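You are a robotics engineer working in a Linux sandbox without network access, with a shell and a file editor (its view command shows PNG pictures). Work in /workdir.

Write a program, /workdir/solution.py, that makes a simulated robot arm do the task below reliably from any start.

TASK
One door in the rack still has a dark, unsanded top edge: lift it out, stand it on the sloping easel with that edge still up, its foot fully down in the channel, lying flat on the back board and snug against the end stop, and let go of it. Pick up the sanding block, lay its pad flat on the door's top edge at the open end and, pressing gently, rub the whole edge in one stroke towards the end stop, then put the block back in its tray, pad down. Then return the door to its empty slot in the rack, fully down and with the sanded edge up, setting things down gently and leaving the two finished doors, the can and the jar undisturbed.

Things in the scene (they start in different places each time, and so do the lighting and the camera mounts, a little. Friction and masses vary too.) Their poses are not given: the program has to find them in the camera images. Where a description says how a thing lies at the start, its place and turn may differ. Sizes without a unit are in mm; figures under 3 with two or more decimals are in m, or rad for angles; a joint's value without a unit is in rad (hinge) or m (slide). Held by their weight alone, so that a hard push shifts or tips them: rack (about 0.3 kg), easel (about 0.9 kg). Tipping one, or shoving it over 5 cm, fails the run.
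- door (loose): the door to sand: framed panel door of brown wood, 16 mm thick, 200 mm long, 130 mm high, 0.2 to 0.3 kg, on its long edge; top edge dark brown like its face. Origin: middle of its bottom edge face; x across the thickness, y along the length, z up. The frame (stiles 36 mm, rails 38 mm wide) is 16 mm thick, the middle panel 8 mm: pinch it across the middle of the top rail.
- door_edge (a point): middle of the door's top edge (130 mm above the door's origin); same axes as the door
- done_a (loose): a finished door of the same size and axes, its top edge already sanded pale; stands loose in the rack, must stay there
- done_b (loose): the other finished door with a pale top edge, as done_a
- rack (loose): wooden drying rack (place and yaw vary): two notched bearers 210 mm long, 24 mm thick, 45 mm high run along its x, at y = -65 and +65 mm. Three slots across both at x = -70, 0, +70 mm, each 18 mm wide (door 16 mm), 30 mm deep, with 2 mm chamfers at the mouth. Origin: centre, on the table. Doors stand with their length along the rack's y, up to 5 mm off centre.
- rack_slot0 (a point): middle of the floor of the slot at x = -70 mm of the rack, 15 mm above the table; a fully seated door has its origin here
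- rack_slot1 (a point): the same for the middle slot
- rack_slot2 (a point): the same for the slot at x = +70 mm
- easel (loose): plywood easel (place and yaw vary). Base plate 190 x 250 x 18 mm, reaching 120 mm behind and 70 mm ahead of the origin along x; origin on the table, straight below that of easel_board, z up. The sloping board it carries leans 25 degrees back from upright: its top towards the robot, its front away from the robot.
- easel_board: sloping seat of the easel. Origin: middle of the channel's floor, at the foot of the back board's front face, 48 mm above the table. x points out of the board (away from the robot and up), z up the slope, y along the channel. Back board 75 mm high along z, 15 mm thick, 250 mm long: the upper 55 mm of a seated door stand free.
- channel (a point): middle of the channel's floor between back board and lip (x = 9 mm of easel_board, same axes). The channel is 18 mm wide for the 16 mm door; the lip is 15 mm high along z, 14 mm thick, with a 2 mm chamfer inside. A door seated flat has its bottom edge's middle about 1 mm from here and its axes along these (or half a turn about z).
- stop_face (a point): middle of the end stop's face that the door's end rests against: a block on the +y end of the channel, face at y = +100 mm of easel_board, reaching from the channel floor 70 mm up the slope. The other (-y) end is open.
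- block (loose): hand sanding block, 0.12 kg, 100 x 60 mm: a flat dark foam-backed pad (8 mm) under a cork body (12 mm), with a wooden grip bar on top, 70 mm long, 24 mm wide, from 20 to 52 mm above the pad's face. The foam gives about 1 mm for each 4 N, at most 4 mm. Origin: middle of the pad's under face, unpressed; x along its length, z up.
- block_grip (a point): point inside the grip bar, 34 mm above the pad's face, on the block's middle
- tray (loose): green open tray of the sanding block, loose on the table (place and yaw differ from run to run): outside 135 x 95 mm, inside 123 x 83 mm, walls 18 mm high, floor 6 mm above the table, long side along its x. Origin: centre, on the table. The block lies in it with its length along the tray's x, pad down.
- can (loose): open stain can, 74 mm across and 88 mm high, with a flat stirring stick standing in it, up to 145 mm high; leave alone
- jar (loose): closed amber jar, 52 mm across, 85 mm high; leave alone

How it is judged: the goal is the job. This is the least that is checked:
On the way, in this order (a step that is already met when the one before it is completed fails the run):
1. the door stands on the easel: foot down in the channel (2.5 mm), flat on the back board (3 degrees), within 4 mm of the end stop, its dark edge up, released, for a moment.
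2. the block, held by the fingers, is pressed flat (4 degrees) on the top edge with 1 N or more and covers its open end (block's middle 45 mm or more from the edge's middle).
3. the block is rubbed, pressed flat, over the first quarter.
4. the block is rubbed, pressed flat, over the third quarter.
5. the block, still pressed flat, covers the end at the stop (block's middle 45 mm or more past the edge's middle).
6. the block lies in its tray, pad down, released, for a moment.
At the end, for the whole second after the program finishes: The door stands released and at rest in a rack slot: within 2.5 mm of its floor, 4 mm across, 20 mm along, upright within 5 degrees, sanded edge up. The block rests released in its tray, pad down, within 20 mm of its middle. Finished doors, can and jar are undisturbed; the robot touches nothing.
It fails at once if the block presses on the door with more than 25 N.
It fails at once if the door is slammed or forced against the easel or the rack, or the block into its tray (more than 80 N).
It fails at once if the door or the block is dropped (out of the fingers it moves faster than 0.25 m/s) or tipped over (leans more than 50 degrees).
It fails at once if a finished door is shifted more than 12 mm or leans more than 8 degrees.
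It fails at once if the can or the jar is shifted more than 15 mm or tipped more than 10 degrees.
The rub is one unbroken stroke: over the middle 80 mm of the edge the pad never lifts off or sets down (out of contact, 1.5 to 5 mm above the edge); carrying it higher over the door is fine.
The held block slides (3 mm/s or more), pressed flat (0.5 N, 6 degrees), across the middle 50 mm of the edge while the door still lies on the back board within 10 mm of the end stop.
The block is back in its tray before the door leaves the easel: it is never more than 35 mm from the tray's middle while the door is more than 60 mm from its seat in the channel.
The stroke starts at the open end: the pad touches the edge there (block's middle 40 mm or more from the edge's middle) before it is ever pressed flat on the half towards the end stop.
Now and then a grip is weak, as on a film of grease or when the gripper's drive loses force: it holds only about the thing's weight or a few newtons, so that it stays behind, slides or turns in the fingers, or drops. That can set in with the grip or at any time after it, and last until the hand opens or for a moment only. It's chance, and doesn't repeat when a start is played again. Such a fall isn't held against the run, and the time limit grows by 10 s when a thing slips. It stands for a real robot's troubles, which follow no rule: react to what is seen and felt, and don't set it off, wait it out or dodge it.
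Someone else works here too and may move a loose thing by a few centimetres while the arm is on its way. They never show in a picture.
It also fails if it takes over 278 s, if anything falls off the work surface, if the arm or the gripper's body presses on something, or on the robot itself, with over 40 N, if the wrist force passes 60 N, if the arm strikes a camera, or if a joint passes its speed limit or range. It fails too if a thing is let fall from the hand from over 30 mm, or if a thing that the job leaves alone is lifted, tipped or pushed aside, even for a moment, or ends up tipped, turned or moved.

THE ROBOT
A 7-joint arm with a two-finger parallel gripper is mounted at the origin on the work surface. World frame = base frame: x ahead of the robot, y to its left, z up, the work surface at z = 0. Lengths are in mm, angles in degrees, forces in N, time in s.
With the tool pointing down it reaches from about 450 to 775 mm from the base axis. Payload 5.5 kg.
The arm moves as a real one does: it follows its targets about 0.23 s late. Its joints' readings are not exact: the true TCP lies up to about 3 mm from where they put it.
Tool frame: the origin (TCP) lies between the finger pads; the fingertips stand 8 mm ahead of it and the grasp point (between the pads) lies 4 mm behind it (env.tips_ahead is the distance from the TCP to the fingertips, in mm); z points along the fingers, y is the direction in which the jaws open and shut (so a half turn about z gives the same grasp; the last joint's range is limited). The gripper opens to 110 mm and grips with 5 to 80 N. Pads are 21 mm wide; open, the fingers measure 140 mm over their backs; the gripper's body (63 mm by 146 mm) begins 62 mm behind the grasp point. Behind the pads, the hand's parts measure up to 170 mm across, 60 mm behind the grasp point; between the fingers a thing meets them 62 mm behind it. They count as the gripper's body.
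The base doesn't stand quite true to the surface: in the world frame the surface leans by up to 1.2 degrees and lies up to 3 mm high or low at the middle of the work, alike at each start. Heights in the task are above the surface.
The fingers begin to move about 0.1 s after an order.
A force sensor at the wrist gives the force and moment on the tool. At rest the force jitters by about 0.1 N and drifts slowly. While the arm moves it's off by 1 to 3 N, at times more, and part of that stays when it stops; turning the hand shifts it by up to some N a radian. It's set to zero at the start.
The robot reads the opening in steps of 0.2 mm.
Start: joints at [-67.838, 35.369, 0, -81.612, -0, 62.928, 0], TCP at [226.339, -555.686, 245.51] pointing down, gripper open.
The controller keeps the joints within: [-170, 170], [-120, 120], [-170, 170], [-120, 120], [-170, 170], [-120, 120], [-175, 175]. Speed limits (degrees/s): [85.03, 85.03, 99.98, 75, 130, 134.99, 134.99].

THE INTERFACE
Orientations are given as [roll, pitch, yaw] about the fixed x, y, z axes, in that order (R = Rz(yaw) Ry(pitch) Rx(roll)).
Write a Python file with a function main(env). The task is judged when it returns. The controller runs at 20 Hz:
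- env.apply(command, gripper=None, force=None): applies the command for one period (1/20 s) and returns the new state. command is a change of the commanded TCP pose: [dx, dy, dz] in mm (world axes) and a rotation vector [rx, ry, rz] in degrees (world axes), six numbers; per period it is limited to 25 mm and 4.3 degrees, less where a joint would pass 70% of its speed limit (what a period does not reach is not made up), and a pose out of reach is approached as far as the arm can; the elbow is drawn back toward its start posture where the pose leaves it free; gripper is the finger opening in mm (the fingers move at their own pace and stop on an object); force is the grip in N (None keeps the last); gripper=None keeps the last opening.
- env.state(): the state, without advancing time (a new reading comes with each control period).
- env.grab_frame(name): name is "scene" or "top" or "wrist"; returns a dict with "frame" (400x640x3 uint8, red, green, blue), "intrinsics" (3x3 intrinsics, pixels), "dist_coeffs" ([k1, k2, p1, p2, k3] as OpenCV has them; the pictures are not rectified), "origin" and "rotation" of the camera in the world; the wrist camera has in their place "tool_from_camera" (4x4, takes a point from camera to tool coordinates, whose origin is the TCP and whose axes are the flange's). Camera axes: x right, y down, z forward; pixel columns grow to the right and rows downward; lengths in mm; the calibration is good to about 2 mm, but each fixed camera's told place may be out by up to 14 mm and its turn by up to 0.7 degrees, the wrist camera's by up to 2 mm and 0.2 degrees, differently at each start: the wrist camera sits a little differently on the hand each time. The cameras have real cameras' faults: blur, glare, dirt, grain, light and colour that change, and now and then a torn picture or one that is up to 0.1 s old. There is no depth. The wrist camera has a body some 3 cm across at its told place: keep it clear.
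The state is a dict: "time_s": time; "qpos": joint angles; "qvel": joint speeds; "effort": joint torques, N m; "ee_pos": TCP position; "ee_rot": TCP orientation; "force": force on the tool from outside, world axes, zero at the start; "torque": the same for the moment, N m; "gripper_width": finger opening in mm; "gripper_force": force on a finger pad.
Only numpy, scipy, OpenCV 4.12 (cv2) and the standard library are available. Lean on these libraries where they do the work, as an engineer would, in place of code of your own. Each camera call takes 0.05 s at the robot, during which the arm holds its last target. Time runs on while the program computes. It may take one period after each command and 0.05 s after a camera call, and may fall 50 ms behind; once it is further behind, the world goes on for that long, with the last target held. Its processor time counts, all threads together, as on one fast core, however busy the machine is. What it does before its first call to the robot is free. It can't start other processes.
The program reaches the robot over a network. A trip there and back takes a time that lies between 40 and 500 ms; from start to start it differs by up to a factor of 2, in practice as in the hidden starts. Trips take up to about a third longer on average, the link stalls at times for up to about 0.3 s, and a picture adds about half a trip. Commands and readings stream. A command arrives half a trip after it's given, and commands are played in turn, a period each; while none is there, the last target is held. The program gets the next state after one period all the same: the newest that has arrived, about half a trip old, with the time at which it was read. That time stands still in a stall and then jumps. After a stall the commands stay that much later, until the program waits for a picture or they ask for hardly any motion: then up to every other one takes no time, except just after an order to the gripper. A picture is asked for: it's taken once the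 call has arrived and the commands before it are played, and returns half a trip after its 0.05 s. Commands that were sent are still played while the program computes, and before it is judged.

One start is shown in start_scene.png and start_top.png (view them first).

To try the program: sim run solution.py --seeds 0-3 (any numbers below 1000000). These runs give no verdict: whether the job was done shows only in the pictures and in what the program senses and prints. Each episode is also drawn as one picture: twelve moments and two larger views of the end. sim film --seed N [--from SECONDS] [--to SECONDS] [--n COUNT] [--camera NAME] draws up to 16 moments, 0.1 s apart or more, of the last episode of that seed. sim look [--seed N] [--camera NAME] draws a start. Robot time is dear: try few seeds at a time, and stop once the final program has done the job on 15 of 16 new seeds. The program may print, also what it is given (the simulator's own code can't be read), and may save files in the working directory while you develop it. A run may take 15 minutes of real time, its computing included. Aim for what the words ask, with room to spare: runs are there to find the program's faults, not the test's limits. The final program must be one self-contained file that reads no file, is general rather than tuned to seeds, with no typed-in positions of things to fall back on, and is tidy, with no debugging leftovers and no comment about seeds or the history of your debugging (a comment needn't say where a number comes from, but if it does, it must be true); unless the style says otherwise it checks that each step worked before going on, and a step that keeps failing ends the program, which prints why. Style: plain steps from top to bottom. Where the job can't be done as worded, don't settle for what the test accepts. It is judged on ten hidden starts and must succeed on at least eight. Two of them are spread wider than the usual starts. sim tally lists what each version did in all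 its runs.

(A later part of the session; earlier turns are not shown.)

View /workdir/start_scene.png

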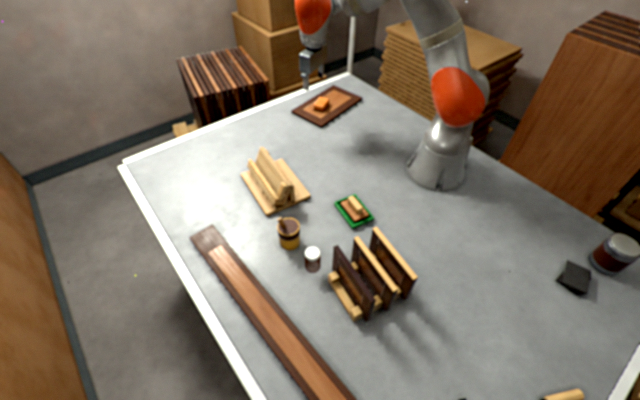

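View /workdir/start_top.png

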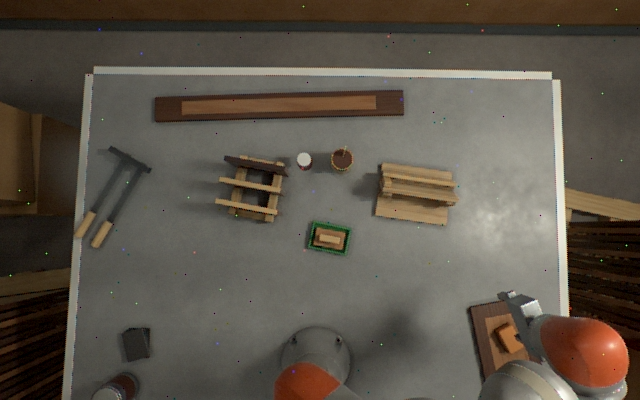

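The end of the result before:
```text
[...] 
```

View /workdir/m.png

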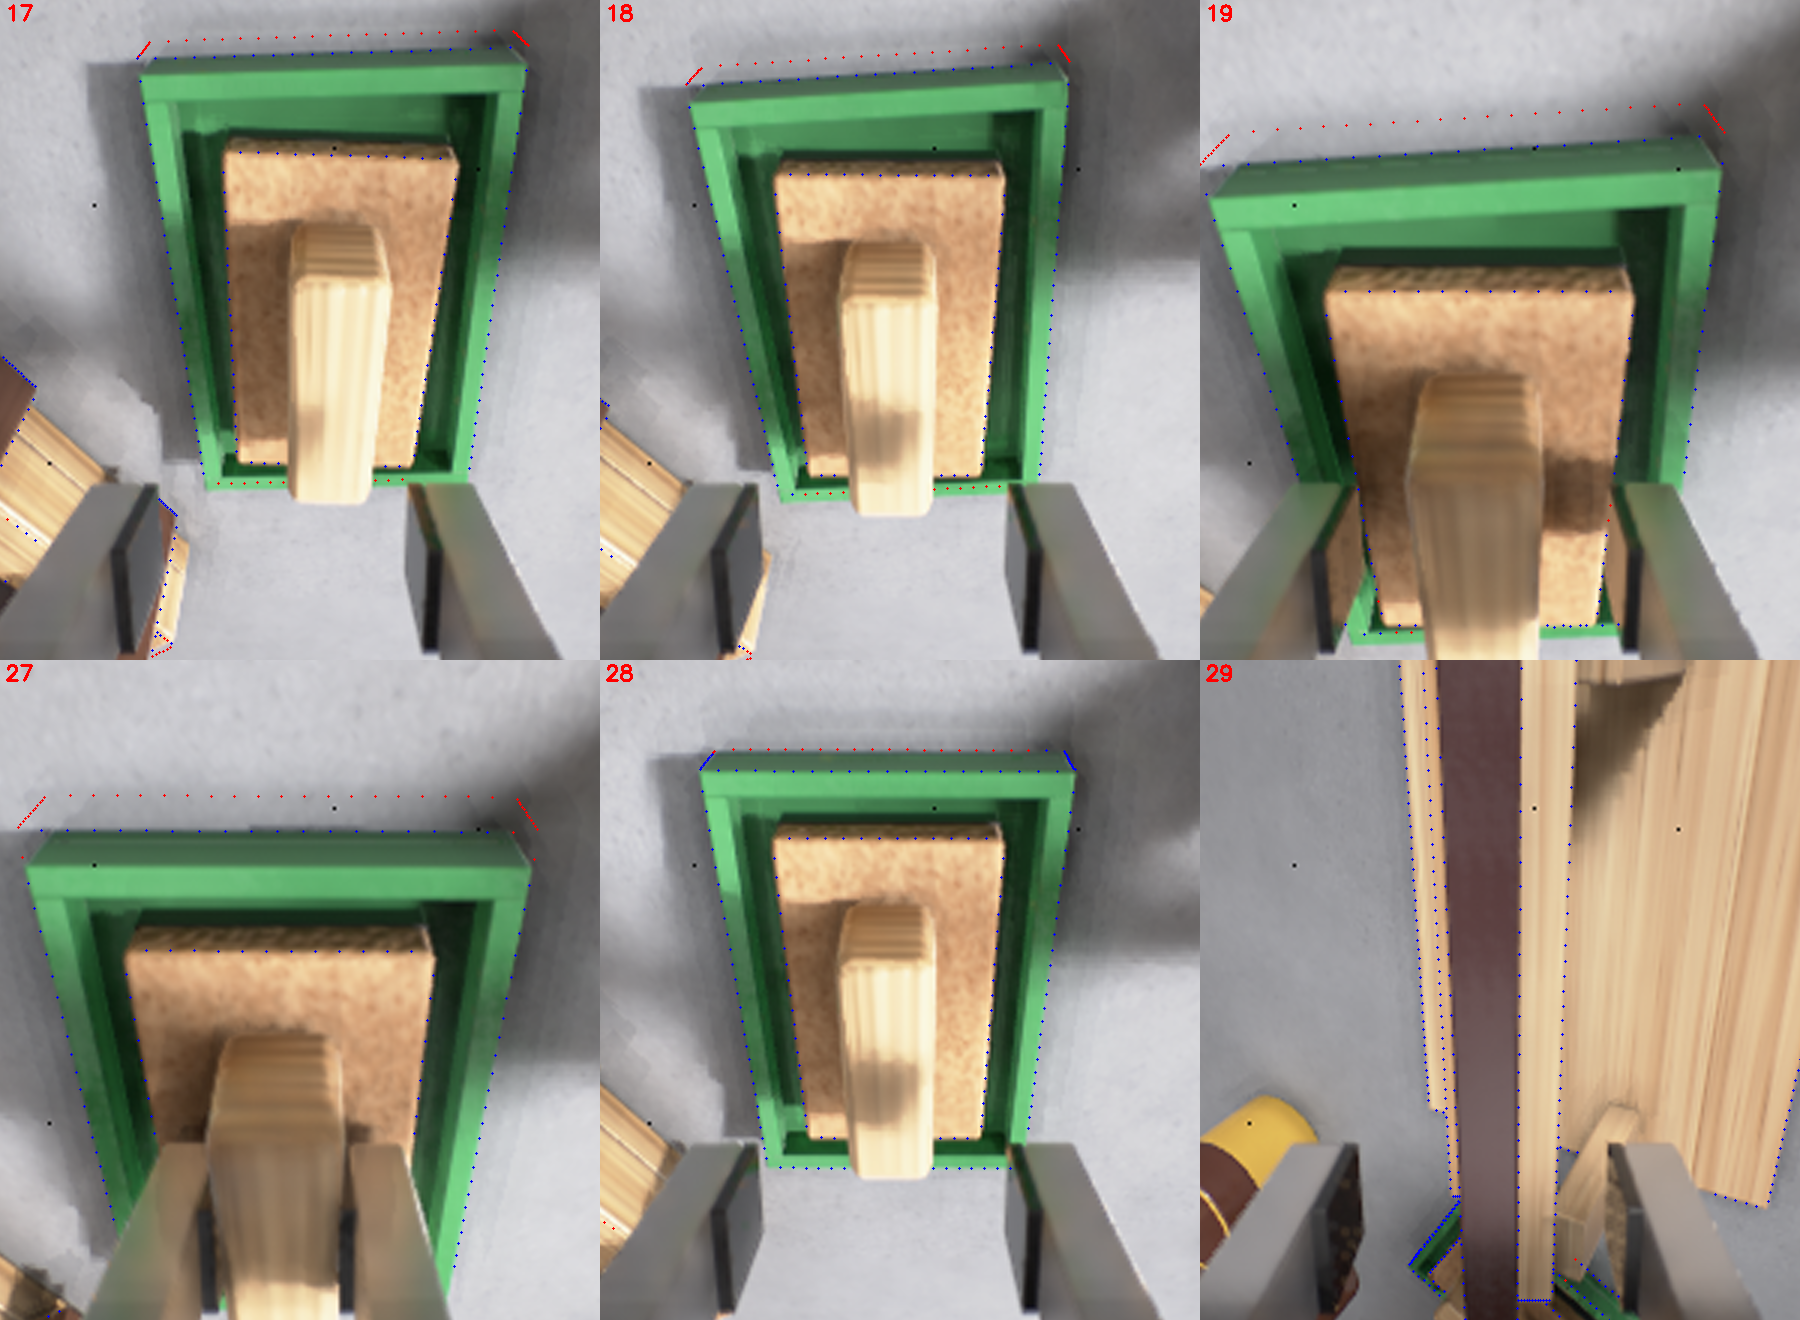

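```bash
cd /workdir && cat solution.py
```

```bash
cd /workdir && cat wrap.py; cat force.py; cat solution.py wrap.py > dev.py; sim run dev.py --seeds 142,136 2>&1 | tail -80
```

```text
"""Sand the dark top edge of one door on the easel and put door and block back.

Things are found by matching box models to the edges in the camera pictures: roughly in the
top camera, then exactly in the wrist camera before every grasp and every set-down.
Lengths are in mm, angles in degrees, forces in N; poses are 4x4 matrices.
"""
import itertools
from collections import deque

import cv2
import numpy as np
from numpy.linalg import inv, norm
from scipy.spatial.transform import Rotation

cv2.setNumThreads(1)

PERIOD = 0.05
TRIES = 4
GRIP_FORCE = 50
OPENING = 56        # of the fingers, round a door or the block
HOVER = 55          # height above a grasp from which the thing is looked at
SAND_FORCE = 4.2
SAND_SPEED = 18
STROKE_END = 62     # how far the block's middle starts before, and ends past, the edge's middle
ASIDE = range(4, 17)  # the pad is wider than the edge: it may run this far outwards, for reach
FOAM_STIFFNESS = 4
CLEAR_SLIP = 8      # less slip of the block than this is lost in the error of seeing it in a new light
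WRIST = 275.5       # from the TCP back to the wrist's centre
SHOULDER = 360      # height of the shoulder
REACH = (415, 805)  # distances from shoulder to wrist that keep the elbow off its limit and bent
CLEAR_HEIGHT = 200  # above everything on the table, the door on the easel included


class Failure(Exception):
    """A step that cannot be completed."""


class Dropped(Exception):
    """The held thing has left the fingers."""


# ---------------------------------------------------------------- poses

def pose(x=0.0, y=0.0, z=0.0, roll=0.0, pitch=0.0, yaw=0.0):
    T = np.eye(4)
    if roll or pitch or yaw:
        T[:3, :3] = Rotation.from_euler("xyz", [roll, pitch, yaw], degrees=True).as_matrix()
    T[:3, 3] = x, y, z
    return T


def numbers(T):
    """The six numbers that pose() takes."""
    return np.r_[T[:3, 3], Rotation.from_matrix(T[:3, :3]).as_euler("xyz", degrees=True)]


def reading(state):
    return pose(*state["ee_pos"], *state["ee_rot"])


def transform(T, points):
    return points @ T[:3, :3].T + T[:3, 3]


def change(a, b):
    """Shift and rotation vector, in world axes, that take pose a to pose b."""
    turn = Rotation.from_matrix(b[:3, :3] @ a[:3, :3].T).as_rotvec(degrees=True)
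    return np.r_[b[:3, 3] - a[:3, 3], turn]


def near(a, b, shift, turn):
    d = change(a, b)
    return norm(d[:3]) < shift and norm(d[3:]) < turn


def heading(T):
    """Direction of the tool's x axis, 0 to 360; the last joint is mid-range around 180."""
    return np.degrees(np.arctan2(T[1, 0], T[0, 0])) % 360


def at_height(T, z):
    return pose(z=z - T[2, 3]) @ T


def wrist(T):
    """The wrist's centre for this tool pose, seen from the shoulder."""
    return T[:3, 3] - WRIST * T[:3, 2] - (0, 0, SHOULDER)


def spare_reach(T):
    return min(norm(wrist(T)) - REACH[0], REACH[1] - norm(wrist(T)))


def within_reach(T):
    """The tool pose, shifted towards or away from the base if it is out of reach."""
    w = wrist(T)
    radius = np.sqrt(np.clip(norm(w), *REACH) ** 2 - w[2] ** 2)
    return pose(*(w[:2] * (radius / norm(w[:2]) - 1))) @ T


def grid(half_x, half_y, step):
    ticks = [np.arange(-half, half + step / 2, step) for half in (half_x, half_y)]
    return np.array(list(itertools.product(*ticks)), float)


# ---------------------------------------------------------------- shapes

class Box:
    """A box given by its x, y and z ranges; `edges` ("top", "all", None) are looked for in pictures."""

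    def __init__(self, x, y, z, frame=np.eye(4), edges="top"):
        limits = np.array([x, y, z], float)
        self.frame = frame @ pose(*limits.mean(1))
        self.half = np.ptp(limits, axis=1) / 2
        self.corners = transform(frame, np.array(list(itertools.product(*limits))))
        self.edges = edges

    def edge_points(self):
        """Rows of a point on an edge and that edge's direction."""
        rows = [np.zeros((0, 6))]
        for axis, signs in itertools.product(range(3), itertools.product((-1, 1), repeat=2)):
            if self.edges == "all" or (self.edges == "top" and axis != 2 and signs[1] == 1):
                others = [a for a in range(3) if a != axis]
                count = max(12, int(self.half[axis] / 2.5))
                p = np.zeros((count, 3))
                p[:, axis] = np.linspace(-1, 1, count + 2)[1:-1] * self.half[axis]
                p[:, others] = self.half[others] * signs
                rows.append(np.c_[transform(self.frame, p), np.tile(self.frame[:3, axis], (count, 1))])
        return np.vstack(rows)

    def distance(self, owner_pose, points):
        """From the box to the nearest of the points; negative if one lies inside."""
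        out = np.abs(transform(inv(owner_pose @ self.frame), points)) - self.half
        return (norm(np.maximum(out, 0), axis=1) + np.minimum(out.max(1), 0)).min()

    def hides(self, owner_pose, eye, points):
        """Which of the points lie behind the box, seen from the eye."""
        to_box = inv(owner_pose @ self.frame)
        start = transform(to_box, eye)
        ray = transform(to_box, points) - start + 1e-9
        half = self.half - 0.04
        a, b = (-half - start) / ray, (half - start) / ray
        enter, leave = np.minimum(a, b).max(1), np.maximum(a, b).min(1)
        return (enter < leave) & (enter < 1) & (leave > 0)


BOARD = pose(z=48, pitch=-25)
DOOR = [Box((-8, 8), (-100, 100), (0, 130), edges="all")]
RACK = [Box(x, (y - 12, y + 12), (0, 45))
        for y in (-65, 65) for x in ((-105, -80), (-60, -10), (10, 60), (80, 105))]
EASEL = [Box((-120, 70), (-125, 125), (0, 18)),                      # base plate
         Box((-15, 0), (-125, 125), (-15, 75), BOARD),               # back board
         Box((18.5, 32), (-125, 125), (-15, 15), BOARD),             # lip
         Box((0, 17), (100, 122), (0, 70), BOARD, edges=None),       # end stop
         Box((-60, -35), (-120, -100), (18, 90), edges=None),        # struts
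         Box((-60, -35), (100, 120), (18, 90), edges=None)]
TRAY = [Box((-67.5, 67.5), (-47.5, 47.5), (0, 18), edges="all")]
BLOCK = [Box((-49.7, 49.7), (-29.7, 29.7), (0, 19.7)),               # pad and cork, edges rounded
         Box((-35, 35), (-12, 12), (20, 52), edges=None)]            # grip bar
HAND = [Box((-33, 33), (-76, 76), (-150, -64)),                      # gripper's body
        Box((-92, -56), (-25, 11), (-148, -112)),                    # wrist camera
        Box((-60, 60), (-60, 60), (-300, -150))]                     # last link

SLOTS = [pose(x=x, z=15) for x in (-70, 0, 70)]    # a seated door, in the rack's frame
SEAT = BOARD @ pose(x=8)                           # a seated door, in the easel's frame
TRAY_FLOOR = pose(z=6)
TOP_EDGE = pose(z=130, yaw=90)                     # in the door's frame, x towards the end stop
DOOR_GRASP = pose(z=104, roll=180, yaw=90)         # the tool, in the held thing's frame
BLOCK_GRASP = pose(z=32, roll=180)
HALF_TURNS = (pose(), pose(yaw=180))
PINCH = pose(roll=90)                              # in the tool's frame, z along the jaws' travel

# How far x, y, z, roll, pitch and yaw may stray from where a thing is put
FIXED = (0, 0, 0, 0, 0, 0)
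ON_HAND = (1.5, 1.5, 1.5, 0.15, 0.15, 0.15)
ON_TABLE = (500, 500, 0, 0, 0, 90)
IN_SLOT = (0.5, 10, 0, 0, 0.2, 0.3)
IN_CHANNEL = (0.5, 10, 0.5, 0.2, 0.5, 0.2)
IN_TRAY = (10, 10, 0, 0, 0, 10)
JUST_GRIPPED = (5, 5, 5, 0, 0, 0)
SLIDING_DOWN = (0, 10, 0.5, 0, 0.2, 0)
SLIPPING = (20, 20, 0.5, 0, 0.2, 10)


class Thing:
    """A rigid shape at `rest @ pose(offset)` in its parent: another thing, "tool" or "world"."""

    def __init__(self, name, boxes, parent, rest, spread):
        self.name, self.boxes = name, boxes
        self.samples = np.vstack([np.zeros((0, 6))] + [box.edge_points() for box in boxes])
        self.put(parent, rest, spread)

    def put(self, parent, rest, spread, offset=(0,) * 6):
        self.parent, self.rest, self.spread, self.offset = parent, rest, spread, np.array(offset, float)

    def world(self, tool=np.eye(4)):
        """Pose in the world; for what the hand carries and no tool pose given, in the tool's frame."""
        local = self.rest @ pose(*self.offset)
        if isinstance(self.parent, Thing):
            return self.parent.world(tool) @ local
        return tool @ local if self.parent == "tool" else local


class Joints:
    """The errors of the joint readings, and the tool pose corrected for them."""

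    LINKS = ((SHOULDER, 2, 1), (0, 1, 1), (420, 2, 1), (0, 1, -1), (400, 2, 1), (0, 1, 1), (0, 2, 1))
    spread = (0,) + (0.15,) * 6

    def __init__(self):
        self.offset = np.zeros(7)

    def kinematics(self, angles):
        T = np.eye(4)
        for angle, (length, axis, sign) in zip(np.radians(angles), self.LINKS):
            link = pose(z=length)
            link[:3, :3] = cv2.Rodrigues(np.eye(3)[axis] * sign * angle)[0]
            T = T @ link
        return T @ pose(z=WRIST)

    def tool(self, state):
        q = np.array(state["qpos"])
        return reading(state) @ inv(self.kinematics(q)) @ self.kinematics(q + self.offset)


# ---------------------------------------------------------------- pictures

class View:
    """One picture, with the camera that took it and the arm's state at the time."""

    PALM_ROW = 304    # the gripper's body fills the wrist picture from here down

    def __init__(self, shot, camera, joints, state):
        self.camera, self.joints, self.state = camera, joints, state
        self.K = np.array(shot["intrinsics"])
        self.update()
        rgb = cv2.undistort(shot["frame"], self.K, np.array(shot["dist_coeffs"]))
        median = cv2.medianBlur(rgb, 3)
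        self.rgb = np.where(cv2.absdiff(rgb, median).max(2, keepdims=True) > 50, median, rgb)
        lab = cv2.cvtColor(self.rgb.astype(np.float32) / 255, cv2.COLOR_RGB2Lab)
        self.lab = cv2.GaussianBlur(lab * np.float32([1, 2, 2]), (0, 0), 0.7)
        self.gx, self.gy = (cv2.Sobel(self.lab, cv2.CV_32F, d, 1 - d, scale=1 / 8) for d in (1, 0))
        grain = np.median(np.hypot(norm(self.gx[::3, ::3], axis=2), norm(self.gy[::3, ::3], axis=2)))
        self.faint = np.float32(np.clip(3 * grain, 1, 5))    # the least contrast that counts as an edge
        self.open_pixels = np.zeros(rgb.shape[:2], np.uint8)
        self.open_pixels[5:-5, 5:-5] = 1
        self.fingers = []
        if camera.parent == "tool":
            w = state["gripper_width"] / 2 + 0.5
            self.open_pixels[self.PALM_ROW:] = 0
            self.fingers = [Box((-12, 12), y, (-66, 9)) for y in ((w, w + 16), (-w - 16, -w))]
        self.maps = None

    def update(self):
        self.tool = self.joints.tool(self.state)
        self.eye = self.camera.world(self.tool)

    def project(self, points):
        p = transform(inv(self.eye), points)
        return p[:, :2] / np.maximum(p[:, 2:], 1) * self.K[[0, 1], [0, 1]] + self.K[:2, 2]

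    def pixels(self, points):
        """Columns and rows of the points, kept within the picture."""
        return np.clip(self.project(points), 0, np.array(self.open_pixels.shape[::-1]) - 1).round().astype(int).T

    def blank(self, mask, boxes, owner_pose):
        for box in boxes:
            hull = cv2.convexHull(self.project(transform(owner_pose, box.corners)).round().astype(np.int32))
            cv2.fillConvexPoly(mask, hull, 0)
            cv2.polylines(mask, [hull], True, 0, 6)

    def outline(self, thing, scene, masked=True):
        """The thing's visible edge points: in its own frame, as pixels, and their normals."""
        T = thing.world(self.tool)
        points = transform(T, thing.samples[:, :3])
        pixels = self.project(points)
        along = self.project(points + thing.samples[:, 3:] @ T[:3, :3].T) - pixels
        length = norm(along, axis=1)
        seen = length > 0.3 * np.median(length)
        blockers = [(other.boxes, other.world(self.tool)) for other in scene]
        if masked:
            u, v = self.pixels(points)
            seen &= self.open_pixels[v, u] > 0
            blockers.append((self.fingers, self.tool))
        for boxes, owner_pose in blockers:
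            for box in boxes:
                seen[seen] = ~box.hides(owner_pose, self.eye[:3, 3], points[seen])
        return thing.samples[seen, :3], pixels[seen], along[seen, ::-1] * (1, -1) / length[seen, None]

    def edges_near(self, pixels, normals, reach):
        """Distance along each normal to the clearest edge within reach, and its contrast over `faint`."""
        steps = np.arange(-reach - 1, reach + 1.1, 0.5)
        profile = 0
        for side in (-1.5, 0, 1.5):
            at = (pixels + side * normals[:, ::-1] * (1, -1))[:, None] + steps[:, None] * normals[:, None]
            profile = profile + cv2.remap(self.lab, at.astype(np.float32), None, cv2.INTER_LINEAR) / 3
        slope = norm(profile[:, 2:] - profile[:, :-2], axis=2)
        left, mid, right, steps = slope[:, :-2], slope[:, 1:-1], slope[:, 2:], steps[2:-2]
        merit = np.sqrt(mid) * (mid >= left) * (mid > right) * np.exp(-(steps / reach) ** 2)
        best = np.arange(len(pixels)), merit.argmax(1)
        left, mid, right = left[best], mid[best], right[best]
        fraction = np.clip((right - left) / (2 * mid - left - right + 1e-6), -1, 1) / 4
        return steps[best[1]] + fraction, mid / self.faint * (merit[best] > 0)

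    def edge_maps(self):
        """For each of 12 normal directions, how much each pixel looks like such an edge."""
        if self.maps is None:
            gx, gy = self.gx / self.faint, self.gy / self.faint
            xx, xy, yy = (cv2.transform(a * b, np.ones((1, 3))) for a, b in ((gx, gx), (gx, gy), (gy, gy)))
            energy = xx + yy + 1e-6
            cos, sin, strength = (xx - yy) / energy, 2 * xy / energy, energy / (energy + 4)
            self.maps = np.array([
                cv2.GaussianBlur(np.maximum(cos * np.cos(a) + sin * np.sin(a), 0) ** 2 * strength, (0, 0), 1.4)
                for a in np.linspace(0, 2 * np.pi, 12, endpoint=False, dtype=np.float32)])
        return self.maps


def search(view, thing, parts, scene, shifts, turns):
    """Shift and turn the thing in its own x-y plane to where the edges of its parts match best."""
    mask = view.open_pixels.copy()
    if thing.parent != "tool":
        view.blank(mask, view.fingers, view.tool)
        for other in scene:
            if other.parent.parent == "tool":
                view.blank(mask, other.boxes, other.world(view.tool))
    maps = ((view.edge_maps() - 0.15) * mask).reshape(-1, mask.shape[1])
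    start, to_camera = thing.offset, inv(view.eye)
    moves = shifts @ (view.K @ (to_camera @ thing.world(view.tool) @ inv(pose(*start)))[:3, :2]).T
    batches = np.array_split(moves.astype(np.float32), len(moves) // 100 + 1)
    best_score, best = -1, start
    for turn in turns:
        thing.offset = start + (0, 0, 0, 0, 0, turn)
        seen = [view.outline(part, parts, masked=thing.parent == "tool") for part in parts]
        points = np.vstack([transform(to_camera @ part.world(view.tool), s[0]) for part, s in zip(parts, seen)])
< truncated lines 335-687 >
...ots[green.argmax()]), ON_TABLE)
    search(view, w.tray, [w.tray, w.block], [], grid(48, 48, 4), range(-90, 90, 6))
    for thing, least_wood in ((w.easel, 0.85), (w.rack, 0.5)):    # the easel is the larger patch of wood
        likely = spots[wood >= least_wood * wood.max()]
        thing.put(w.table, pose(*likely.mean(0)), ON_TABLE)
        search(view, thing, w.parts(thing), [], likely - likely.mean(0), range(-42, 43, 6))
        wood = wood * (norm(spots - thing.world()[:2, 3], axis=1) > 230)


def survey(w):
    """Look at easel and rack from several sides; calibrate camera, joints and table from those views."""
    down = pose(roll=180)
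    stations = {w.easel: [BOARD @ pose(20, 0, 200, yaw=90) @ down,
                          pose(-10, 0, 220, yaw=180) @ down,
                          pose(-20, 0, 220, yaw=270) @ down],
                w.rack: [pose(30, 0, 240, yaw=180) @ down,
                         pose(0, 0, 230, yaw=270) @ down]}
    sightings = []
    for base, stands in stations.items():
        for _ in range(TRIES):
            views, places = [], []
            for stand in stands:
                w.arm.move(within_reach(base.world() @ stand), 170)
                views.append(w.look(base, within=60 if views else 99))
                places.append(base.world())
            if all(near(place, places[-1], 11, 2.5) for place in places):
                break
        else:
            raise Failure(f"the {base.name} does not stay in place")
        sightings += itertools.product(views, w.parts(base))
    free = [w.camera, w.arm.joints, w.table, w.easel, w.rack] + w.doors
    if fit(sightings, free, w.scene, (6, 4, 3, 2, 2)) < 0.7:
        raise Failure("the views of the easel and the rack do not agree")
    w.arm.aim = w.arm.tool()
    return views[-1]


def choose_door(w, view):
    """Pick out the door with the dark top edge."""
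    lightness = []
    for door in w.doors:
        u, v = view.pixels(transform(door.world(), np.linspace((0, -20, 130), (0, 90, 130), 30)))
        lightness.append(np.median(view.lab[v, u, 0]))
    darkest, second, _ = np.argsort(lightness)
    if lightness[darkest] > 0.85 * lightness[second]:
        raise Failure("no door has a clearly darker top edge than the others")
    w.door, w.slot = w.doors[darkest], SLOTS[darkest]


def find_dropped(w):
    """Find the thing that left the fingers, provided it stands where it can be picked up again."""
    arm, thing = w.arm, w.held
    print(f"The {thing.name} dropped out of the fingers; looking for it.")
    arm.grip(OPENING)
    arm.aim = arm.tool()
    fell_at = arm.aim[:2, 3]
    arm.move(within_reach(w.raised(40)), 80)
    if thing is w.door:
        base, home = min((w.rack, w.slot), (w.easel, SEAT), key=lambda h: norm(h[0].world()[:2, 3] - fell_at))
        thing.put(base, home, IN_CHANNEL)
        stand = thing.world() @ pose(z=HOVER) @ w.best_turn(thing.world()) @ w.grasp
        w.travel(stand)
        w.hover(lambda: stand, base, thing)
        return
    thing.put(w.table, pose(*fell_at), ON_TABLE)
    stand = within_reach(pose(*fell_at, CLEAR_HEIGHT + 30, roll=180, yaw=heading(arm.aim)))
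    w.travel(stand)
    arm.move(stand)
    if not w.match(w.wrist_view(), thing, grid(150, 150, 4), range(-90, 90, 5)):
        raise Failure("the dropped block is not to be seen lying on its pad")
    x, y, _, _, _, yaw = numbers(inv(w.tray.world()) @ thing.world())
    if np.hypot(x, y) < 16:
        thing.put(w.tray, TRAY_FLOOR, IN_TRAY, (x, y, 0, 0, 0, (yaw + 90) % 180 - 90))
    else:
        thing.put(w.table, thing.rest @ pose(*thing.offset), ON_TABLE)


# ---------------------------------------------------------------- picking up and setting down

def pick_up(w, thing):
    """Grasp the door or the block, lift it a little and see that it came along."""
    arm, base = w.arm, thing.parent
    if thing is w.block:
        upright, width, depth = BLOCK_GRASP, 24, 28
        w.plan_grasp(upright, [[thing.world()], w.stroke_places()])
    else:
        upright, width, depth = DOOR_GRASP, 16, 34
        w.plan_grasp(upright, [[w.rack.world() @ w.slot], [w.easel.world() @ SEAT]])
    turn = w.best_turn(thing.world())

    def over(height):
        return thing.world() @ pose(z=height) @ turn @ w.grasp

    arm.step(arm.aim, gripper=OPENING)
    if not near(arm.aim, over(HOVER), 80, 30):
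        w.travel(over(HOVER))
    for _ in range(TRIES + 2):
        if near(arm.aim, over(0), 12, 4):
            arm.move(over(0))
        else:
            w.hover(lambda: over(HOVER), base, thing)
            if not arm.descend(over, tight=depth, end=0):
                print(f"A finger caught on the way down to the {thing.name}; looking again.")
                arm.glide(w.raised(20))
                continue
            arm.settle()
        w.look(base, thing if thing is w.door else None)
        if not near(arm.aim, over(0), 4 if thing is w.door else 10, 4):
            print(f"The {thing.name} has been moved; lining up again.")
            arm.glide(w.raised(HOVER))
            continue
        arm.grip(0)
        if abs(arm.state["gripper_width"] - width) < 3 and lift_a_little(w, thing, upright):
            return
        print(f"The grip on the {thing.name} did not hold; gripping it again.")
        arm.grip(OPENING)
    raise Failure(f"the {thing.name} could not be picked up")


def lift_a_little(w, thing, upright):
    """Lift the gripped thing by 10 mm. If the grip gives way, set it back and return False."""
    arm, base = w.arm, thing.parent
    as_it_stood = thing.rest, thing.spread, thing.offset
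    w.hold.put("tool", inv(w.grasp) @ upright @ PINCH, SLIPPING)
    thing.put(w.hold, inv(upright @ PINCH), JUST_GRIPPED)
    fit([(w.wrist_view(), thing)], [thing], w.scene)    # how it looks before it can have slipped
    if not arm.grip_is_weak:
        off_the_stop = base.world()[:3, 1] * (-3 if base is w.easel else 0)
        arm.glide(pose(*off_the_stop) @ w.raised(10), 25)
        arm.settle()
        w.look()
        if w.slip < (3 if thing is w.door else 5) and not arm.grip_is_weak:
            return True
        arm.move(w.raised(min(w.slip - 8, 0)))
        arm.feel(w.raised(-3), arm.touch_speed, 2.5)
    thing.put(base, *as_it_stood)
    return False


def let_go(w, base, home, spread):
    """Open the fingers, back off and look at how the thing stands."""
    thing = w.held
    w.arm.grip(OPENING)
    thing.put(base, home, spread)
    w.arm.move(within_reach(w.raised(HOVER)), 100)
    w.look(base, thing)


def lower_door(w, base, home, at, mouth):
    """Lower the held door through the mouth of the channel or slot, `mouth` mm high, to near its floor."""
    arm = w.arm
    for _ in range(TRIES):
        w.hover(lambda: at(mouth + 11), base, speed=70)
        arm.glide(at(mouth + 6))
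        if arm.descend(at, tight=mouth, end=2.5):
            return
        w.look(base)
        if w.held_at(base.world() @ home)[2] < mouth - 5:
            return
        print(f"The door caught on the {base.name}; lifting it and trying again.")
        arm.glide(w.raised(10))
    raise Failure(f"the door does not go into the {base.name}")


def touch_down(w, base, depth, speed):
    """Lower the held thing until it stands. In a weak grip it stands without a push being felt."""
    if not w.arm.feel(w.raised(-depth), speed, 2.5):
        w.look()
        if w.slip < 2:
            raise Failure(f"the {w.held.name} does not come to stand in the {base.name}")


def push_to_stop(w):
    """Stand the held door on the channel's floor, slide it against the end stop and let go."""
    arm = w.arm
    touch_down(w, w.easel, 13, arm.touch_speed)
    seat = w.easel.world() @ SEAT

    def shifted(x, y, z):
        return pose(*seat[:3, :3] @ (x, y, z)) @ arm.aim

    arm.glide(shifted(0, 0, 1))
    arm.glide(shifted(0, -3 - w.held_at(seat)[1], 0), 20)
    arm.settle()
    arm.feel(shifted(0, 5, 0), arm.touch_speed, 1.5)
    arm.glide(shifted(0.5 - w.held_at(seat)[0], 0.8, -1))
    arm.settle()
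    let_go(w, w.easel, SEAT, IN_CHANNEL)


# ---------------------------------------------------------------- the steps

def door_to_easel(w):
    """Bring the door from the rack to the easel and see that it is seated there."""
    def at(x, y, z):
        return w.carrying(w.easel.world() @ SEAT @ pose(x, y, z) @ turn)

    if w.door.parent is w.rack:
        pick_up(w, w.door)
        turn = w.best_turn(w.easel.world() @ SEAT)
        w.arm.glide(w.raised(150), 120)
        w.travel(at(30, -35, 100), hanging=80)
        w.hover(lambda: at(30, -35, 100), w.easel)    # comes down well clear of board and stop
        w.hover(lambda: at(30, -35, 30), w.easel, speed=70)
        lower_door(w, w.easel, SEAT, lambda z: at(6 if z > 25 else 1, -8, z), mouth=15)
        push_to_stop(w)
    for _ in range(TRIES):
        if w.door_is_seated():
            return
        print("The door is not snug on the easel; seating it again.")
        pick_up(w, w.door)
        push_to_stop(w)
    raise Failure("the door cannot be seated on the easel")


def stroke(w, zero):
    """Press, then rub to the end. Returns False if it had to stop, still on the edge, for a weak grip."""
    arm, edge = w.arm, w.door.world() @ TOP_EDGE
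    along, up = edge[:3, 0], edge[:3, 2]

    def advance(distance):
        pressed = (arm.force() - zero) @ up
        rise = (pressed - SAND_FORCE) / FOAM_STIFFNESS * PERIOD / (2 * arm.trip + 0.8)
        arm.step(pose(*(along * distance + up * rise)) @ arm.aim)

    def gives_way():
        light = (arm.force(8) - zero) @ up < 0.4 * SAND_FORCE
        return light or w.held_at(edge)[2] < level - 3 or arm.grip_is_weak

    start, _, level = w.held_at(edge)
    for _ in range(40):
        advance(0)
    if gives_way():
        return False
    level = w.held_at(edge)[2]
    count = int(abs(STROKE_END - start) / SAND_SPEED / PERIOD) + 1
    for _ in range(count):
        advance((STROKE_END - start) / count)
        if gives_way():
            return False
    arm.settle()
    arm.aim = arm.tool()
    w.match(w.look(), w.easel, grid(6, 45, 3), [0])
    return w.held_at(w.door.world() @ TOP_EDGE)[0] > STROKE_END - 10


def regrip_on_edge(w):
    """Loosen the fingers so that the block settles flat on the edge, and grip it at the right height."""
    print("The block gave way in the fingers; gripping it again on the edge.")
    arm = w.arm
    arm.settle()
    arm.grip(31)
    too_high = (inv(w.door.world() @ TOP_EDGE) @ arm.aim)[2, 3] - w.grasp[2, 3]
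    arm.move(w.raised(-too_high), 10)
    arm.grip(0)
    w.look()


def rub_edge(w):
    """Rub the door's top edge from the open end to the stop. Returns False if it cannot begin."""
    arm = w.arm
    turn = w.best_turn(*w.stroke_places())

    def at(along, height):
        aside = next((a for a in ASIDE if all(spare_reach(p @ turn @ w.grasp) > 2 for p in w.stroke_places(a))),
                     ASIDE[-1])
        return w.door.world() @ TOP_EDGE @ pose(along, -aside, height) @ turn @ w.grasp

    w.travel(at(0, 50), hanging=45)
    w.hover(lambda: at(0, 50), w.easel, w.door)
    if w.slip > CLEAR_SLIP or not w.door_is_seated():
        return False
    w.hover(lambda: at(-STROKE_END, 22), w.easel, speed=100)
    if w.slip > CLEAR_SLIP:
        return False
    arm.move(at(-STROKE_END, 13))
    zero = arm.force(4)
    if not arm.feel(at(-STROKE_END, -8), 1.6 * arm.touch_speed, 2, zero):
        raise Failure("the pad does not meet the door's edge")
    if abs(w.held_at(w.door.world() @ TOP_EDGE)[2]) > 1.8:    # a slid or tilted block meets it early or late
        regrip_on_edge(w)
    for _ in range(TRIES):
        if stroke(w, zero):
            arm.glide(w.raised(50))
            return True
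        regrip_on_edge(w)
    raise Failure("the block keeps slipping on the edge")


def block_to_tray(w):
    """Set the block down in the middle of its tray."""
    arm = w.arm
    if w.block.parent is w.tray:
        return
    if not w.held:
        pick_up(w, w.block)
    turn = w.best_turn(w.tray.world() @ TRAY_FLOOR)

    def at(z, back=0):
        return w.carrying(w.tray.world() @ TRAY_FLOOR @ turn @ pose(back, 0, z))

    w.travel(at(165, 40), hanging=45)
    w.hover(lambda: at(165, 40), w.tray)    # from here the block does not hide the tray
    arm.glide(at(150))
    for _ in range(TRIES):
        w.hover(lambda: at(32), w.tray, speed=100)
        arm.move(at(22))
        touch_down(w, w.tray, 28, 2.2 * arm.touch_speed)
        w.look(w.tray)
        if norm(w.held_at(w.tray.world())[:2]) < 9:
            break
        print("The block came down on the tray's rim; lifting it and trying again.")
        arm.glide(w.raised(15))
    else:
        raise Failure("the block does not go into its tray")
    let_go(w, w.tray, TRAY_FLOOR, IN_TRAY)
    if norm(w.block.offset[:2]) > 16:
        raise Failure("the block does not lie properly in its tray")


def sand_edge(w):
    """Fetch the block and rub the edge; a slipped block or an unseated door is put right first."""
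    for _ in range(TRIES):
        door_to_easel(w)
        pick_up(w, w.block)
        if rub_edge(w):
            return
        print("The block has slipped or the door has shifted; putting the block back to start afresh.")
        block_to_tray(w)
    raise Failure("the stroke cannot be begun with the block firm and the door seated")


def door_to_rack(w):
    """Bring the door from the easel back into its slot."""
    arm = w.arm

    def at(z):
        return w.carrying(w.rack.world() @ w.slot @ pose(z=z) @ turn)

    if w.door.parent is w.easel:
        pick_up(w, w.door)
        turn = w.best_turn(w.rack.world() @ w.slot)
        arm.glide(w.raised(12))
        arm.glide(pose(*(w.easel.world() @ BOARD)[:3, :3] @ (6, -6, 15)) @ arm.aim)
        arm.glide(w.raised(55))
        w.travel(at(160), hanging=80)
        w.hover(lambda: at(160), w.rack)
        lower_door(w, w.rack, w.slot, at, mouth=30)
        touch_down(w, w.rack, 10, arm.touch_speed)
        let_go(w, w.rack, w.slot, IN_CHANNEL)
    x, y, z, roll, pitch, _ = np.abs(w.door.offset)
    if x > 3 or y > 18 or z > 2.5 or max(roll, pitch) > 4.5:
        raise Failure("the door does not stand properly in its slot")


def carry_out(step, w):
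    """Do a step, taking it up again if the thing drops where it can be picked up."""
    for _ in range(TRIES):
        try:
            return step(w)
        except Dropped:
            find_dropped(w)
    raise Failure("things keep dropping out of the fingers")


def main(env):
    w = Workplace(env)
    try:
        find_roughly(w)
        choose_door(w, survey(w))
        carry_out(door_to_easel, w)
        carry_out(sand_edge, w)
        carry_out(block_to_tray, w)
        carry_out(door_to_rack, w)
        print("Done: the edge is sanded, the block is in its tray and the door is in its slot.")
    except Failure as why:
        print(f"Stopped: {why}.")
```

```text

import pickle as _pk, time as _tm, os as _os
_main=main
class _Env:
    def __init__(s,e): s.e=e; s.log=[]; s.shots=[]; s.calls=[]
    def state(s):
        st=s.e.state(); s.calls.append(('state',st)); return st
    def apply(s,c,**k):
        st=s.e.apply(c,**k); s.log.append((st,_W[0].arm.aim.copy() if _W else None,k)); s.calls.append(('apply',st)); return st
    def grab_frame(s,n):
        f=s.e.grab_frame(n); s.shots.append((n,f,s.e.state())); s.calls.append(('grab',f)); return f
_W=[];_L=[];_SN=[]
def _p(*a): _L.append(f'{_W[0].arm.time:6.1f} '+' '.join(str(x) for x in a))
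def _wrap(n):
    f=globals()[n]
    def g(w,*a,**k):
        if not _W: _W.append(w)
        _p('>>',n); r=f(w,*a,**k)
        if n=='survey': _p('cam',w.camera.offset,'joints',w.arm.joints.offset,'table',w.table.offset,'trip',w.arm.trip,'easel',numbers(w.easel.world())[[0,1,5]],'rack',numbers(w.rack.world())[[0,1,5]],'tray',numbers(w.tray.world())[[0,1,5]])
        return r
    globals()[n]=g
for _n in ['find_roughly','survey','pick_up','lower_door','push_to_stop','rub_edge','stroke','block_to_tray','door_to_rack','let_go','regrip_on_edge','find_dropped']: _wrap(_n)
_fit=fit;_sh=[0]
def fit(*a,**k):
    _sh[0]=_fit(*a,**k); return _sh[0]
_m=Workplace.match
def _match(s,view,thing,*a,**k):
    b=thing.offset.copy();t0=_tm.process_time();r=_m(s,view,thing,*a,**k)
    _p('  match',len(s.arm.env.shots)-1,thing.name,f'{_sh[0]:.2f}',(thing.offset-b)[[0,1,5]] if thing.parent is s.table else thing.offset,f'{_tm.process_time()-t0:.2f}s')
    _SN.append((len(s.arm.env.shots)-1,(view.eye.copy(),s.arm.joints.offset.copy()),[(t.name,t.world(view.tool)) for t in s.scene]))
    return r
Workplace.match=_match
_f=Arm.feel
def _feel(s,goal,*a,**k):
    t=s.time;r=_f(s,goal,*a,**k); _p('  feel from',round(t,1),round(a[0],1),a[1],r,'left',round(float(norm(change(s.aim,goal)[:3])),2)); return r
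Arm.feel=_feel
_sh0=Workplace.see_held
def _see(s,view):
    r=_sh0(s,view); _p('  held',len(s.arm.env.shots)-1,s.held.name,r,f'{_sh[0]:.2f}',s.hold.offset[[0,1,2,5]],'slip',round(s.slip,1),'ref',s.held.offset[:3],'F',round(s.arm.state['gripper_force']))
    _SN.append((len(s.arm.env.shots)-1,(view.eye.copy(),s.arm.joints.offset.copy()),[(t.name,t.world(view.tool)) for t in s.scene])); return r
Workplace.see_held=_see
_pg=Workplace.plan_grasp
def _plan(s,up,st):
    _pg(s,up,st); _p('  plan lean',round(numbers(inv(up)@s.grasp)[4]),[(round(heading(T)),round(spare_reach(T))) for T in [p[-1]@s.best_turn(*p)@s.grasp for p in st]])
Workplace.plan_grasp=_plan
def main(env):
    np.set_printoptions(precision=2,suppress=True,linewidth=200)
    e=_Env(env)
    tag=_tm.strftime('%H%M%S')
    try: _main(e)
    finally:
        k=0
        while _os.path.exists(f'd/r{k}.pkl'): k+=1
        _pk.dump(dict(log=e.log,shots=e.shots,calls=e.calls,snaps=_SN),open(f'd/r{k}.pkl','wb'))
        open(f'd/r{k}.txt','w').write('\n'.join(_L)+'\n'); print('log',k)

# development only: provoke the re-grip on the edge
_adv=Arm.step; _n=[0]
_st=stroke
def stroke(w,*a):
    _n[0]+=1
    if _n[0]==1:
        t0=w.arm.time
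        def step(s,goal,**k):
            _adv(s,goal,**k)
            if s.time>t0+5: s.state["gripper_force"]=20
        Arm.step=step
    r=_st(w,*a); Arm.step=_adv; return r
seed 142: ran (73.02 s, 6.47 s of it while the program computed)
  peaks (forces smoothed over 0.04 s; joint_speed as a share of its limit): {'wrist_N': 2.59, 'joint_speed': 0.52}
  printed:
    The grip on the door did not hold; gripping it again.
    The grip on the door did not hold; gripping it again.
    The grip on the door did not hold; gripping it again.
    The grip on the door did not hold; gripping it again.
    The grip on the door did not hold; gripping it again.
    The grip on the door did not hold; gripping it again.
    Stopped: the door could not be picked up.
    log 20
seed 136: ran (165.4 s, 5.42 s of it while the program computed)
  peaks (forces smoothed over 0.04 s; joint_speed as a share of its limit): {'wrist_N': 11.19, 'joint_speed': 0.52}; upsets: ['easel was moved 29 mm at 6.2 s']
  printed:
    Done: the edge is sanded, the block is in its tray and the door is in its slot.
    log 21
seed 136 drawn, picture: /workdir/pics/film_24_136.png
seed 142 drawn, picture: /workdir/pics/film_24_142.png
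2 run
```

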